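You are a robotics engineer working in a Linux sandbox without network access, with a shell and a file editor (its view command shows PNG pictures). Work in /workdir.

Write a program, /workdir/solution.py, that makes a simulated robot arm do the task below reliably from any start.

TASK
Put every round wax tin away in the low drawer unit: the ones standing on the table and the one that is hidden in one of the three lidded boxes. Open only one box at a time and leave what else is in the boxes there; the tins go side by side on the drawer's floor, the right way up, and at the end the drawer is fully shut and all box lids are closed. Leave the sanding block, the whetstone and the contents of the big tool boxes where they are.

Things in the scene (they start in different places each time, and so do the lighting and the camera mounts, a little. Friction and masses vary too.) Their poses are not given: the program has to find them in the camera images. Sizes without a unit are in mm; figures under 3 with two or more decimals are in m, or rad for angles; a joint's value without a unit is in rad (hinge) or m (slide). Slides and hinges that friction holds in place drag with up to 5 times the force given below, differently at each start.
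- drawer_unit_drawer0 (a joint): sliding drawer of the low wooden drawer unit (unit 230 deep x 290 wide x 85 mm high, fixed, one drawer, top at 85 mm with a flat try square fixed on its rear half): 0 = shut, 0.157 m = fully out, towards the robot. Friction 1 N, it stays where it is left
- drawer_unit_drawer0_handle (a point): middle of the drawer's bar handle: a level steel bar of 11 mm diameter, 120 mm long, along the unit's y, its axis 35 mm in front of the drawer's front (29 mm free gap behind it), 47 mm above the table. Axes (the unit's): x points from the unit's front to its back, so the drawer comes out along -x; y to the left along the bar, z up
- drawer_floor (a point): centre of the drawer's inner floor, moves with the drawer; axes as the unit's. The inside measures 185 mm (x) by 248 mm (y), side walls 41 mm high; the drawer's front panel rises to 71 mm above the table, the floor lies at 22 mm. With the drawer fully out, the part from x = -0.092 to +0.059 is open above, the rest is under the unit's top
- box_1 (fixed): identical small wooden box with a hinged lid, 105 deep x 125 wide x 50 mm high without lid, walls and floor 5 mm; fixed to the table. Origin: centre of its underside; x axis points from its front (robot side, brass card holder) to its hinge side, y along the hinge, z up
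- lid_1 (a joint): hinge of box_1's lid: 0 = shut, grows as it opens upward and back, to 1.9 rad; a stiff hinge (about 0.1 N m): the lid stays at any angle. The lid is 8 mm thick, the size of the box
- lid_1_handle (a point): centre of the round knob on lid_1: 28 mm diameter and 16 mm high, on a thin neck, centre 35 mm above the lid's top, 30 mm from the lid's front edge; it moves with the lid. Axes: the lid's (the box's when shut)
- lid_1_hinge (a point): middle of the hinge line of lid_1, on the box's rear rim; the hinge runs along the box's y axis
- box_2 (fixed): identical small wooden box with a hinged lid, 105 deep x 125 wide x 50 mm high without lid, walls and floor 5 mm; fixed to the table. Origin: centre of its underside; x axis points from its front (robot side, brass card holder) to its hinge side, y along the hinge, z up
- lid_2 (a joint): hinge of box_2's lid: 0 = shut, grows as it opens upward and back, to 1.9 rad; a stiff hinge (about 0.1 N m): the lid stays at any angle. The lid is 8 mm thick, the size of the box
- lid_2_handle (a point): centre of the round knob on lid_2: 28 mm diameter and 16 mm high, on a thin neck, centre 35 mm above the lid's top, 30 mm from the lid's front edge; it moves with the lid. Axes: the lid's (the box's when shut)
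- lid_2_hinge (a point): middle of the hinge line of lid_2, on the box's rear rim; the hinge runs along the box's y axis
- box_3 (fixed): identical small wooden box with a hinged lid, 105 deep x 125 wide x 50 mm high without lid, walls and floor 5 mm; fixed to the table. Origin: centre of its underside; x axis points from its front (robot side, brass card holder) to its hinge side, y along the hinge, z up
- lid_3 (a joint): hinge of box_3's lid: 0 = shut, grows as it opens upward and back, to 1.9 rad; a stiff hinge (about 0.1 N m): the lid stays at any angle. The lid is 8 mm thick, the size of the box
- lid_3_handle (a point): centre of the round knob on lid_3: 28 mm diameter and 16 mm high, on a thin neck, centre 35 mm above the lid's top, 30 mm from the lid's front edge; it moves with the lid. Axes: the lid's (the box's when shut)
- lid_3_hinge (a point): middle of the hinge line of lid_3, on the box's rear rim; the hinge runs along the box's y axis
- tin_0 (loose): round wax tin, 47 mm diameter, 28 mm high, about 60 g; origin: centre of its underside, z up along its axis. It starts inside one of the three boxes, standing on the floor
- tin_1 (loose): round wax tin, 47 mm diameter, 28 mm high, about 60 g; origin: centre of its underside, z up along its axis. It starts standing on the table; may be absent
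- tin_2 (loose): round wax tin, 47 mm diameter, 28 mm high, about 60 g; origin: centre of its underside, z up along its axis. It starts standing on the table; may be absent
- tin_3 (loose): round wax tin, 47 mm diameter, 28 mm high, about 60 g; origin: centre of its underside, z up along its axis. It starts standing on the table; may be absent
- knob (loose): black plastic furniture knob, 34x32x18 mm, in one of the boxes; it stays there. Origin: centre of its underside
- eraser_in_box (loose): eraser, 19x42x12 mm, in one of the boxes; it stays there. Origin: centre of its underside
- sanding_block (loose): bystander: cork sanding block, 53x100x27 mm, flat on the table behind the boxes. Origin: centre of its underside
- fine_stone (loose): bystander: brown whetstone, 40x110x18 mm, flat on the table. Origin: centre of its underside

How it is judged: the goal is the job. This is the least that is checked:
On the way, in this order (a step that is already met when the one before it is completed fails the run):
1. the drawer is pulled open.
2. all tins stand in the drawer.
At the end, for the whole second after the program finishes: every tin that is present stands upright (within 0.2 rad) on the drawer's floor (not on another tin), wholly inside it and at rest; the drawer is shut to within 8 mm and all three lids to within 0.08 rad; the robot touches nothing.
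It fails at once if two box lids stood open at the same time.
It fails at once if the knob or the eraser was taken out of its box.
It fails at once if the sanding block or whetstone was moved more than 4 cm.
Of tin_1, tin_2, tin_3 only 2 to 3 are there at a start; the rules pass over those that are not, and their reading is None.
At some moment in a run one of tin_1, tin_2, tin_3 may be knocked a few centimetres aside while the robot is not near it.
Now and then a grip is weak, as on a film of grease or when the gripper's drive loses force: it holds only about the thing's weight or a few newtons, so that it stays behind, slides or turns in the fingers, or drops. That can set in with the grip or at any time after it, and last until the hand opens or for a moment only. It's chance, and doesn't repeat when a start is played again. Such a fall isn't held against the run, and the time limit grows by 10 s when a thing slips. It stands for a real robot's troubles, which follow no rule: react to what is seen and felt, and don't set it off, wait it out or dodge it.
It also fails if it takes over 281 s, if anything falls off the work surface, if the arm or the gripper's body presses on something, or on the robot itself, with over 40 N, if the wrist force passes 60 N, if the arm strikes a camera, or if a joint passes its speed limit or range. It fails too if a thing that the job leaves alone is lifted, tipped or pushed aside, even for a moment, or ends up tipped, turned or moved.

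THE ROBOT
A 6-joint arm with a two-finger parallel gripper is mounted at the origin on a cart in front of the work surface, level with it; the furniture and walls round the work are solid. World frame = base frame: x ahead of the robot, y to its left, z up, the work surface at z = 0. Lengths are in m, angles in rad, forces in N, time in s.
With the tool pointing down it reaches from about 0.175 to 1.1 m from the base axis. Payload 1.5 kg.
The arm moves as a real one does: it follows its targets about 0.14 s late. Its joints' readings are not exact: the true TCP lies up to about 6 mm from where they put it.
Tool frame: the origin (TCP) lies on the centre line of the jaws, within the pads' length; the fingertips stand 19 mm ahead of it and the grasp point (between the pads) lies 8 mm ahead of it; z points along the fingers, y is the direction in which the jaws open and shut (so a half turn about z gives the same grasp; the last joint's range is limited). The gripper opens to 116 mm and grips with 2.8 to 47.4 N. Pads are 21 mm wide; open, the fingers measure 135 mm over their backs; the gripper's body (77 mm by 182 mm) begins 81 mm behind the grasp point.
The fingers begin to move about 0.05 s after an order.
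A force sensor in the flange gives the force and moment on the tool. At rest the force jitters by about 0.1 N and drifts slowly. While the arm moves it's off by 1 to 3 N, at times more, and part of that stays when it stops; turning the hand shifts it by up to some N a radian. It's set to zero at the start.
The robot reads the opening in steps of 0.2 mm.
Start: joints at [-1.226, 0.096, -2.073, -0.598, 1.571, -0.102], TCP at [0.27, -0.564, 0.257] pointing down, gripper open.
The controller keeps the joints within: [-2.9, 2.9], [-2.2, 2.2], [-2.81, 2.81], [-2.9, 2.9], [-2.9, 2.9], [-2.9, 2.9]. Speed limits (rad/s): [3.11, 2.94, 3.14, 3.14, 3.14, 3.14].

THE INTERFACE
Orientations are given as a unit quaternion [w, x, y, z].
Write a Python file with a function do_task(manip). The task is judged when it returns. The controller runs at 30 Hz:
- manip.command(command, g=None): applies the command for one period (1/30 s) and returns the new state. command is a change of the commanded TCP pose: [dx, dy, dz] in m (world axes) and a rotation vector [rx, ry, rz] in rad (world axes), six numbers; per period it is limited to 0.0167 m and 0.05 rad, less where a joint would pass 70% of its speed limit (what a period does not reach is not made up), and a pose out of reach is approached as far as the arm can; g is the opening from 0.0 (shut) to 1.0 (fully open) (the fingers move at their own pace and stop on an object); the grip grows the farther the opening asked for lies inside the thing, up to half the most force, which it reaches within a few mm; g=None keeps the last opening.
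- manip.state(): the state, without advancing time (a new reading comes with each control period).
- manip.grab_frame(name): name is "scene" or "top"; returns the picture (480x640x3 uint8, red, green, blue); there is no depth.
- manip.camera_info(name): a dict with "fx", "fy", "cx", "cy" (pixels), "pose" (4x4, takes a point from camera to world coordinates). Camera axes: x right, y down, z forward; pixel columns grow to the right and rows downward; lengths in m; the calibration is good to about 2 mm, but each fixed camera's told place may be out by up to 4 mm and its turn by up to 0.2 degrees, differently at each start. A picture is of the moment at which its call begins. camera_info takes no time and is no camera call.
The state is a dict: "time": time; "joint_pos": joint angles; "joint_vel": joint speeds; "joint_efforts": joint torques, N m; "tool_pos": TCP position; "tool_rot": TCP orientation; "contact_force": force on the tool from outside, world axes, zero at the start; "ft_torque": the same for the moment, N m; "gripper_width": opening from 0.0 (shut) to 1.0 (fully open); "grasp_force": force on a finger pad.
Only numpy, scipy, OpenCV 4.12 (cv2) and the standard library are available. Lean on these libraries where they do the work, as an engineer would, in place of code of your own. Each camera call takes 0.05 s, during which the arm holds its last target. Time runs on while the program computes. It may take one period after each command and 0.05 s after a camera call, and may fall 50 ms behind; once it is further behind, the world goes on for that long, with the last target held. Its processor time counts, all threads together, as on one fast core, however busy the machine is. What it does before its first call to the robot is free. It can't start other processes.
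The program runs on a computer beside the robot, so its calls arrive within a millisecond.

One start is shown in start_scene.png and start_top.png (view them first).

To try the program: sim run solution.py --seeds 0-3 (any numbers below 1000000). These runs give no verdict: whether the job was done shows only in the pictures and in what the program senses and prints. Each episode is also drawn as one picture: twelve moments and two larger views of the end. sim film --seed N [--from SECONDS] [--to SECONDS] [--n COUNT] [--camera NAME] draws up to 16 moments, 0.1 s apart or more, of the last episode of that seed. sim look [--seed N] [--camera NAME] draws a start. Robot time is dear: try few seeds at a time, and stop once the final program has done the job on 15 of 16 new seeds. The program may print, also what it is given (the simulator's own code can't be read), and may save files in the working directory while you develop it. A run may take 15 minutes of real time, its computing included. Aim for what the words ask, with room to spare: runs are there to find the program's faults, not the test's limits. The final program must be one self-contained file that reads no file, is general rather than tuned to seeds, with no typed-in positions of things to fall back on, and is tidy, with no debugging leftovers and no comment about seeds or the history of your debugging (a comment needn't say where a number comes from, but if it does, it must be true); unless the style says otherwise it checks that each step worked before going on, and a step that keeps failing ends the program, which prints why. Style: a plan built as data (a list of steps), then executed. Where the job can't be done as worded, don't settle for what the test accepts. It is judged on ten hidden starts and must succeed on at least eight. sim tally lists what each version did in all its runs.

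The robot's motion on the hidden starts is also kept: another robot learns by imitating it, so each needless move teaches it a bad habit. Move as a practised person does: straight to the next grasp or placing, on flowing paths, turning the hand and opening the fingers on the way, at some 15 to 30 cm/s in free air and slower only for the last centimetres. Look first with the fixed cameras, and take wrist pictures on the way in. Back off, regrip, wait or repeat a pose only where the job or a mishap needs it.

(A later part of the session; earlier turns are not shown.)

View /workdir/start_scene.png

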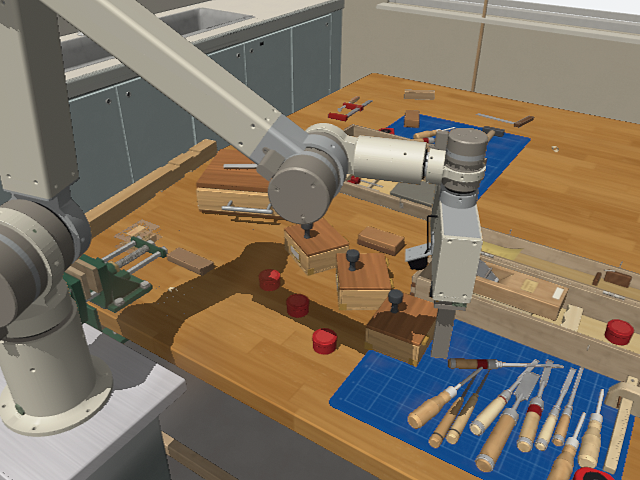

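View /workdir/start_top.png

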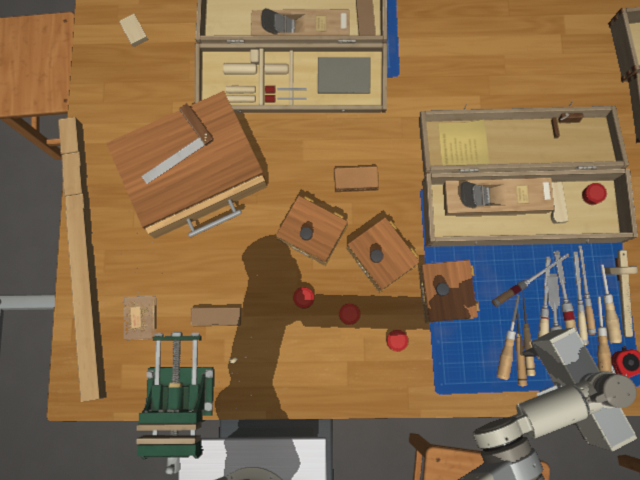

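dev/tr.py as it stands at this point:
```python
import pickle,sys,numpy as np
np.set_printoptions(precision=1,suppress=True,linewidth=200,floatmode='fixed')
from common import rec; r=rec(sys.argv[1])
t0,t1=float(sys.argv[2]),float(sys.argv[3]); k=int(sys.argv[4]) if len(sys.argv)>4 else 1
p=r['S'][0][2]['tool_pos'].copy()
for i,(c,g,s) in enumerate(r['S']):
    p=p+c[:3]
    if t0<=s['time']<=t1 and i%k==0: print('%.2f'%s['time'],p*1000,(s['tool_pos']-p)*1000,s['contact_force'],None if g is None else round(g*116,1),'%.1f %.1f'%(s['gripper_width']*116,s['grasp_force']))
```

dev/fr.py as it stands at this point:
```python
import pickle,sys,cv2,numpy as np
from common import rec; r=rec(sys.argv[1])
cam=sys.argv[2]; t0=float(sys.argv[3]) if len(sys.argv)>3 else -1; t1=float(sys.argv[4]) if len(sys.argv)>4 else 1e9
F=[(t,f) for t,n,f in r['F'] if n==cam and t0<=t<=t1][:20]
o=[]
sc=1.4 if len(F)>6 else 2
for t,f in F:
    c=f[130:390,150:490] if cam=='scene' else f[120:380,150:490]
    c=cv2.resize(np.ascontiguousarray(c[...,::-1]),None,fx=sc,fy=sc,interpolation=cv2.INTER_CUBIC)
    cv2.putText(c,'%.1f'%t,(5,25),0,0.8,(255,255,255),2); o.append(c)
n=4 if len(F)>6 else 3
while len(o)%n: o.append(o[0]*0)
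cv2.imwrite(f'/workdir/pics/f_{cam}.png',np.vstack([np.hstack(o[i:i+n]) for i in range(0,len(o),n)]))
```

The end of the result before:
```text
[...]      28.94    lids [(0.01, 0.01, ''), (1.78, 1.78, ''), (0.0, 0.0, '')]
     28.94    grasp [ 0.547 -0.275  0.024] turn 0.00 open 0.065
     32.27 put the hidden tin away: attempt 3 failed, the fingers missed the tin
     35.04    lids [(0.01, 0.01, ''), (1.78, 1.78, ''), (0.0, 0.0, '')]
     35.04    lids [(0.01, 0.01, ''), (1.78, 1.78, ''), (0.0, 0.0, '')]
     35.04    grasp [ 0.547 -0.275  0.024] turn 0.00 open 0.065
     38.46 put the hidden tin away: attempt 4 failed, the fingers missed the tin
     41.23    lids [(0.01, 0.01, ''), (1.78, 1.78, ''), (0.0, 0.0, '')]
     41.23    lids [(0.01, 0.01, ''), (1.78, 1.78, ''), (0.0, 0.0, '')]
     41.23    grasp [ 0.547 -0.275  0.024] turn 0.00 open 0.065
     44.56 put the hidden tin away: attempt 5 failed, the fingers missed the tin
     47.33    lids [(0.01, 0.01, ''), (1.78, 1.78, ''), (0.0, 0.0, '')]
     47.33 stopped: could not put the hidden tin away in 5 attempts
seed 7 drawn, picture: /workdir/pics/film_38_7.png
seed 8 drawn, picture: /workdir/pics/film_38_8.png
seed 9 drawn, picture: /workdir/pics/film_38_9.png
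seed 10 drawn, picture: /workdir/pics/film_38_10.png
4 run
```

```bash
cd /workdir; python3 dev/tr.py 98237 3.6 4.4; echo; python3 dev/tr.py 05329 19.6 20.2;echo; python3 dev/tr.py 92156 20.5 21.4 2; echo; python3 dev/tr.py 92156 22.6 26 2; python3 dev/fr.py 92156 scene 17 26; cp pics/f_scene.png pics/z0.png; python3 dev/fr.py 92156 top 17 26; python3 -c "
import cv2,numpy as np
cv2.imwrite('pics/z0.png',np.vstack([cv2.imread('pics/z0.png'),cv2.imread('pics/f_top.png')]))"
```

View /workdir/pics/z0.png

```text
3.62 [630.4  77.1  64.6] [-1.9  0.2 11.1] [-0.2  0.2  0.2] 33.0 33.0 0.0
3.66 [630.2  77.2  62.3] [-1.7  0.1 11.0] [0.2 0.2 0.1] 33.0 33.0 0.0
3.69 [630.1  77.2  60.0] [-1.5  0.1 10.9] [-0.2 -0.6 -0.2] 33.0 33.0 0.0
3.73 [630.0  77.2  57.6] [-1.3  0.0 10.7] [-0.7 -0.7 -0.3] 33.0 33.0 0.0
3.76 [629.9  77.3  55.3] [-1.2 -0.0 10.5] [-0.2 -0.7 -0.5] 33.0 33.0 0.0
3.79 [629.7  77.3  53.1] [-1.1 -0.1 10.3] [-0.0 -0.8 -0.3] 33.0 33.0 0.0
3.83 [629.6  77.4  51.7] [-1.0 -0.1  9.2] [-0.0 -0.2 -0.6] 33.0 33.0 0.0
3.86 [629.6  77.4  51.0] [-1.0 -0.2  7.4] [ 0.1 -1.0  0.3] 33.0 33.0 0.0
3.89 [629.1  77.4  51.0] [-0.7 -0.2  5.1] [-0.1 -0.6 -0.2] 10.6 33.0 0.0
3.92 [628.8  77.4  51.0] [-0.6 -0.2  3.1] [-0.2 -0.2 -0.2] 10.6 32.5 0.0
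3.96 [628.6  77.5  51.0] [-0.6 -0.3  1.7] [-0.1 -0.2 -0.4] 10.6 30.1 0.0
3.99 [628.0  77.3  51.0] [-0.0 -0.0  0.8] [ 0.2  0.1 -0.5] 10.6 26.8 0.0
4.03 [626.6  76.7  51.0] [1.5 0.5 0.4] [-0.2  0.5 -0.2] 10.6 22.9 0.0
4.06 [624.3  75.7  51.0] [4.1 1.5 0.6] [-0.3  0.2  0.0] 10.6 18.8 0.0
4.09 [621.1  74.4  51.0] [7.3 2.6 0.6] [-19.6  -3.2   9.0] 10.6 14.9 10.1
4.12 [616.9  72.7  51.0] [10.6  4.0  0.3] [-37.4  -4.5  38.7] 10.6 13.0 17.8
4.16 [627.6  76.6  51.4] [-0.9 -0.0 -0.2] [-0.1 -2.1 -0.8] 10.6 11.8 0.4
4.19 [627.6  76.6  51.4] [-1.2 -0.0  0.1] [-0.7  0.1  0.1] 22.8 11.1 0.7
4.22 [627.6  76.6  51.4] [-1.1  0.0  0.1] [ 0.5 -0.2 -0.3] 22.8 11.5 0.0
4.26 [627.6  76.6  51.4] [-1.2 -0.0  0.1] [-0.2 -0.3 -0.4] 22.8 13.8 0.0
4.29 [627.6  76.6  51.4] [-1.1 -0.0  0.1] [0.0 0.3 0.3] 22.8 17.3 0.0
4.33 [627.6  76.6  52.1] [-1.1  0.1 -0.6] [-0.4  0.1 -0.2] 22.8 20.0 0.0
4.36 [627.6  76.6  53.4] [-0.8  0.1 -1.6] [-0.2 -0.1 -0.2] 22.8 21.4 0.0
4.39 [627.6  76.6  55.8] [-0.5  0.2 -3.9] [-0.3 -0.3 -0.2] 22.8 22.1 0.0

19.61 [ 545.2 -278.9   32.0] [ 0.4 -0.4  9.7] [-0.5 -0.5  0.0] 69.0 69.1 0.0
19.64 [ 545.7 -280.0   32.0] [-0.5  0.9  6.9] [-0.4 -0.4  0.3] 45.4 69.1 0.0
19.68 [ 546.0 -280.6   32.0] [-1.3  1.8  4.4] [-0.5  0.1  0.1] 45.4 68.6 0.0
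19.71 [ 546.2 -280.9   32.0] [-2.0  2.5  2.3] [-0.0  0.2  0.0] 45.4 66.2 0.0
19.74 [ 546.3 -281.2   32.0] [-2.5  3.0  0.7] [-0.3  0.1 -0.6] 45.4 62.7 0.0
19.77 [ 546.4 -281.3   32.0] [-2.9  3.3 -0.4] [-0.3 -0.0 -0.2] 45.4 59.0 0.0
19.81 [ 546.4 -281.4   32.0] [-3.1  3.5 -1.1] [-0.5 -0.3  0.4] 45.4 54.9 0.0
19.84 [ 546.5 -281.4   32.0] [-3.2  3.6 -1.4] [-0.3 -0.2  0.4] 45.4 50.6 0.0
19.88 [ 546.5 -281.4   32.0] [-3.1  3.5 -1.4] [-0.7  0.0  0.2] 45.4 48.0 0.0
19.91 [ 546.5 -281.5   32.0] [-2.7  3.3 -1.2] [-0.4 -0.5 -0.1] 45.4 46.7 0.0
19.94 [ 546.5 -281.5   32.0] [-2.1  2.9 -0.8] [-0.3 -0.6  0.1] 45.4 46.2 0.0
19.98 [ 546.5 -281.5   32.0] [-1.5  2.5 -0.4] [-0.8 -1.0  0.3] 45.4 45.8 0.1
20.01 [ 546.5 -281.5   32.0] [-1.0  2.2 -0.0] [-0.8 -1.2 -0.1] 45.4 45.6 0.1
20.04 [ 546.5 -281.5   32.0] [-0.5  1.9  0.3] [-0.7 -0.5 -0.4] 45.4 45.5 0.1
20.07 [ 546.5 -281.5   32.0] [-0.1  1.6  0.6] [-0.3 -0.5 -0.4] 45.4 45.5 0.1
20.11 [ 546.4 -279.9   32.6] [ 0.3 -0.2  0.2] [-0.4 -0.1 -0.4] 45.4 45.5 0.1
20.14 [ 546.4 -279.9   32.6] [ 0.4 -0.3  0.3] [-0.1  0.1 -0.3] 56.5 45.5 0.1
20.18 [ 546.4 -279.9   32.6] [ 0.4 -0.3  0.3] [-0.3 -0.1 -0.3] 56.5 46.0 0.0

20.54 [ 530.9 -301.3  146.1] [  0.2   0.4 -39.8] [-0.3  0.2 -1.0] 45.4 45.6 11.2
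20.61 [ 531.3 -296.8  159.8] [  0.0  -4.3 -34.7] [ 1.3 -0.1 -0.7] 45.4 45.6 11.2
20.68 [ 531.8 -287.9  168.4] [ -0.4 -13.1 -25.5] [ 1.2 -0.3 -0.6] 47.4 45.6 11.2
20.74 [ 532.7 -273.9  172.4] [ -1.0 -24.6 -14.9] [-0.4 -0.9  0.4] 47.4 46.8 0.0
20.81 [ 533.8 -255.4  171.6] [  0.2 -36.5  -2.7] [-0.1 -0.9  0.3] 47.4 47.4 0.0
20.88 [ 534.0 -235.5  169.4] [  3.6 -45.0   7.1] [ 1.0 -1.1  1.3] 45.4 47.4 0.0
20.94 [ 533.8 -216.0  167.1] [  5.2 -47.6  10.6] [ 1.5 -0.7  0.9] 45.4 46.2 0.0
21.01 [ 534.6 -197.5  164.8] [  3.5 -46.1   9.8] [-0.2 -1.0  1.6] 45.4 45.6 0.0
21.07 [ 536.4 -200.5  165.9] [  0.6 -22.9   5.0] [-0.3  1.3 -0.4] 45.4 45.5 0.0
21.14 [ 537.0 -222.3  170.4] [-0.2 12.9 -1.9] [ 0.5  3.0 -0.8] 45.4 45.5 0.0
21.21 [ 537.0 -224.7  171.3] [-0.1 14.5 -2.3] [ 0.9  1.6 -1.3] 45.4 45.5 0.0
21.27 [ 536.9 -208.3  168.5] [ 0.7 -9.3  3.4] [ 0.4 -1.5  0.3] 45.4 45.5 0.0
21.34 [ 537.0 -208.4  168.5] [  1.3 -10.7   4.5] [-0.7 -0.2  0.0] 56.5 46.0 0.0

22.61 [ 504.4 -315.1   66.4] [-3.0 12.1 25.8] [ 0.3 -0.5  0.6] 69.0 69.1 0.0
22.68 [ 505.1 -315.6   57.7] [-4.9  7.7 20.7] [ 0.6 -0.1  0.1] 69.0 69.1 0.0
22.74 [ 505.5 -316.1   52.5] [-5.5  6.3 13.5] [ 0.3 -1.1 -0.3] 69.0 69.1 0.0
22.81 [ 505.8 -316.5   47.8] [-5.8  6.1  8.7] [ 0.7 -0.6 -0.5] 69.0 69.1 0.0
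22.88 [ 506.1 -316.7   43.2] [-5.2  5.4  7.3] [ 0.1  0.4 -0.8] 69.0 69.1 0.0
22.94 [ 505.9 -316.4   38.6] [-3.0  3.6  8.2] [0.7 0.3 0.2] 69.0 69.1 0.0
23.01 [ 505.0 -315.7   34.0] [-0.3  1.2  9.6] [0.7 0.2 0.0] 69.0 69.1 0.0
23.07 [ 504.0 -314.8   32.0] [ 1.4 -0.6  8.0] [ 0.5 -0.2  0.7] 69.0 69.1 0.0
23.14 [ 503.3 -313.7   32.0] [ 1.9 -1.7  4.4] [0.5 0.0 0.1] 45.4 68.6 0.0
23.21 [ 503.0 -313.4   32.0] [ 2.3 -2.1  2.6] [0.5 0.1 0.0] 45.4 62.7 0.0
23.27 [ 502.9 -313.2   32.0] [ 0.7 -3.7  2.1] [-28.7   1.0  19.4] 45.4 54.9 12.1
23.34 [ 502.9 -313.2   32.0] [-1.1 -5.2  1.9] [-26.4   0.6  27.8] 45.4 50.3 23.5
23.41 [ 502.9 -313.2   32.0] [-1.1 -5.2  1.9] [-27.4   3.2  29.6] 45.4 50.1 23.5
23.48 [ 503.4 -310.8   34.0] [-1.6 -7.6 -0.0] [-26.4   2.9  29.0] 45.4 50.1 23.5
23.54 [ 503.6 -309.8   39.9] [-1.9 -8.6 -5.9] [-19.4  -5.1  14.6] 45.4 50.1 23.6
23.61 [ 503.8 -309.0   49.8] [ -2.5  -8.7 -15.3] [ -5.1 -19.6 -26.6] 45.4 50.1 23.9
23.68 [ 504.3 -308.9   63.7] [ -4.5  -6.3 -26.8] [ -2.4 -11.3 -30.9] 45.4 50.4 23.5
23.74 [ 505.4 -309.7   81.3] [ -6.8  -2.3 -37.7] [ -0.1  -1.4 -28.3] 45.4 51.6 22.9
23.81 [ 501.6 -311.3   62.5] [-2.9 -0.2 -6.9] [ -6.7  -3.7 -23.9] 45.4 52.1 22.7
23.88 [ 498.8 -311.5   43.6] [ 0.5 -1.8 19.4] [-11.8  -8.4 -20.8] 45.4 51.1 23.0
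23.94 [ 499.3 -313.2   63.0] [ 1.4 -2.4 -1.1] [-23.1   1.8  27.4] 45.4 51.3 23.0
24.01 [ 499.3 -313.3   63.0] [ 2.4 -3.6 -2.0] [-2.6 -5.4  3.8] 62.3 51.8 2.3
24.07 [ 499.2 -313.3   63.0] [ 2.7 -2.5 -1.8] [ 0.4 -0.2 -0.5] 62.3 57.6 0.0
24.14 [ 499.2 -313.3   64.9] [ 2.2 -2.1 -2.9] [ 0.3 -0.2 -0.2] 62.3 61.2 0.0
24.21 [ 499.2 -313.3   70.4] [ 2.0 -1.9 -6.9] [ 0.2 -0.0 -0.6] 62.3 62.1 0.0
24.27 [ 499.2 -313.3   79.6] [  1.7  -1.7 -13.3] [ 0.6 -0.3 -0.7] 62.3 62.2 0.0
24.34 [ 499.2 -313.3   90.5] [  1.3  -1.4 -18.5] [ 0.2 -0.2 -1.0] 62.3 62.2 0.0
24.41 [ 499.2 -313.3   97.8] [  1.1  -1.3 -17.1] [-0.0  0.2 -0.6] 62.3 62.2 0.0
24.48 [ 499.2 -313.3  101.3] [  1.3  -1.4 -10.7] [ 0.9 -0.1  0.6] 62.3 62.2 0.0
24.54 [ 499.2 -313.3  102.0] [ 1.3 -1.4 -3.5] [ 0.2 -0.3  0.5] 62.3 62.2 0.0
24.61 [ 499.2 -313.3  102.0] [ 1.2 -1.3  0.8] [0.9 0.3 0.2] 62.3 62.2 0.0
24.68 [ 499.2 -313.3  102.0] [ 0.8 -1.0  1.8] [ 0.6 -0.3 -0.1] 62.3 62.2 0.0
24.94 [ 499.4 -312.7  102.0] [ 0.0 -1.2  1.2] [ 0.5 -0.3 -0.1] 62.3 62.2 0.0
25.01 [ 501.7 -309.5  102.0] [-2.3 -4.4  1.2] [ 0.3 -0.3 -0.1] 69.0 62.7 0.0
25.07 [ 504.6 -305.5  100.9] [-5.2 -8.2  2.3] [ 0.4 -0.4 -0.4] 69.0 67.0 0.0
25.14 [ 506.7 -302.8   94.4] [-6.1 -9.1  8.8] [ 0.3 -0.5 -0.3] 69.0 68.6 0.0
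25.21 [ 507.7 -301.6   83.5] [-5.4 -6.7 17.5] [-0.3  0.0  0.6] 69.0 68.9 0.0
25.27 [ 507.9 -301.7   70.3] [-2.6 -4.1 25.3] [1.7 0.6 1.9] 69.0 68.9 0.0
25.34 [ 507.5 -301.7   60.4] [-0.2 -2.5 25.3] [ 1.7 -0.1  0.3] 69.0 69.1 0.0
25.41 [ 507.2 -301.8   54.2] [ 0.3 -1.4 19.4] [ 1.0 -0.2 -0.4] 69.0 69.1 0.0
```

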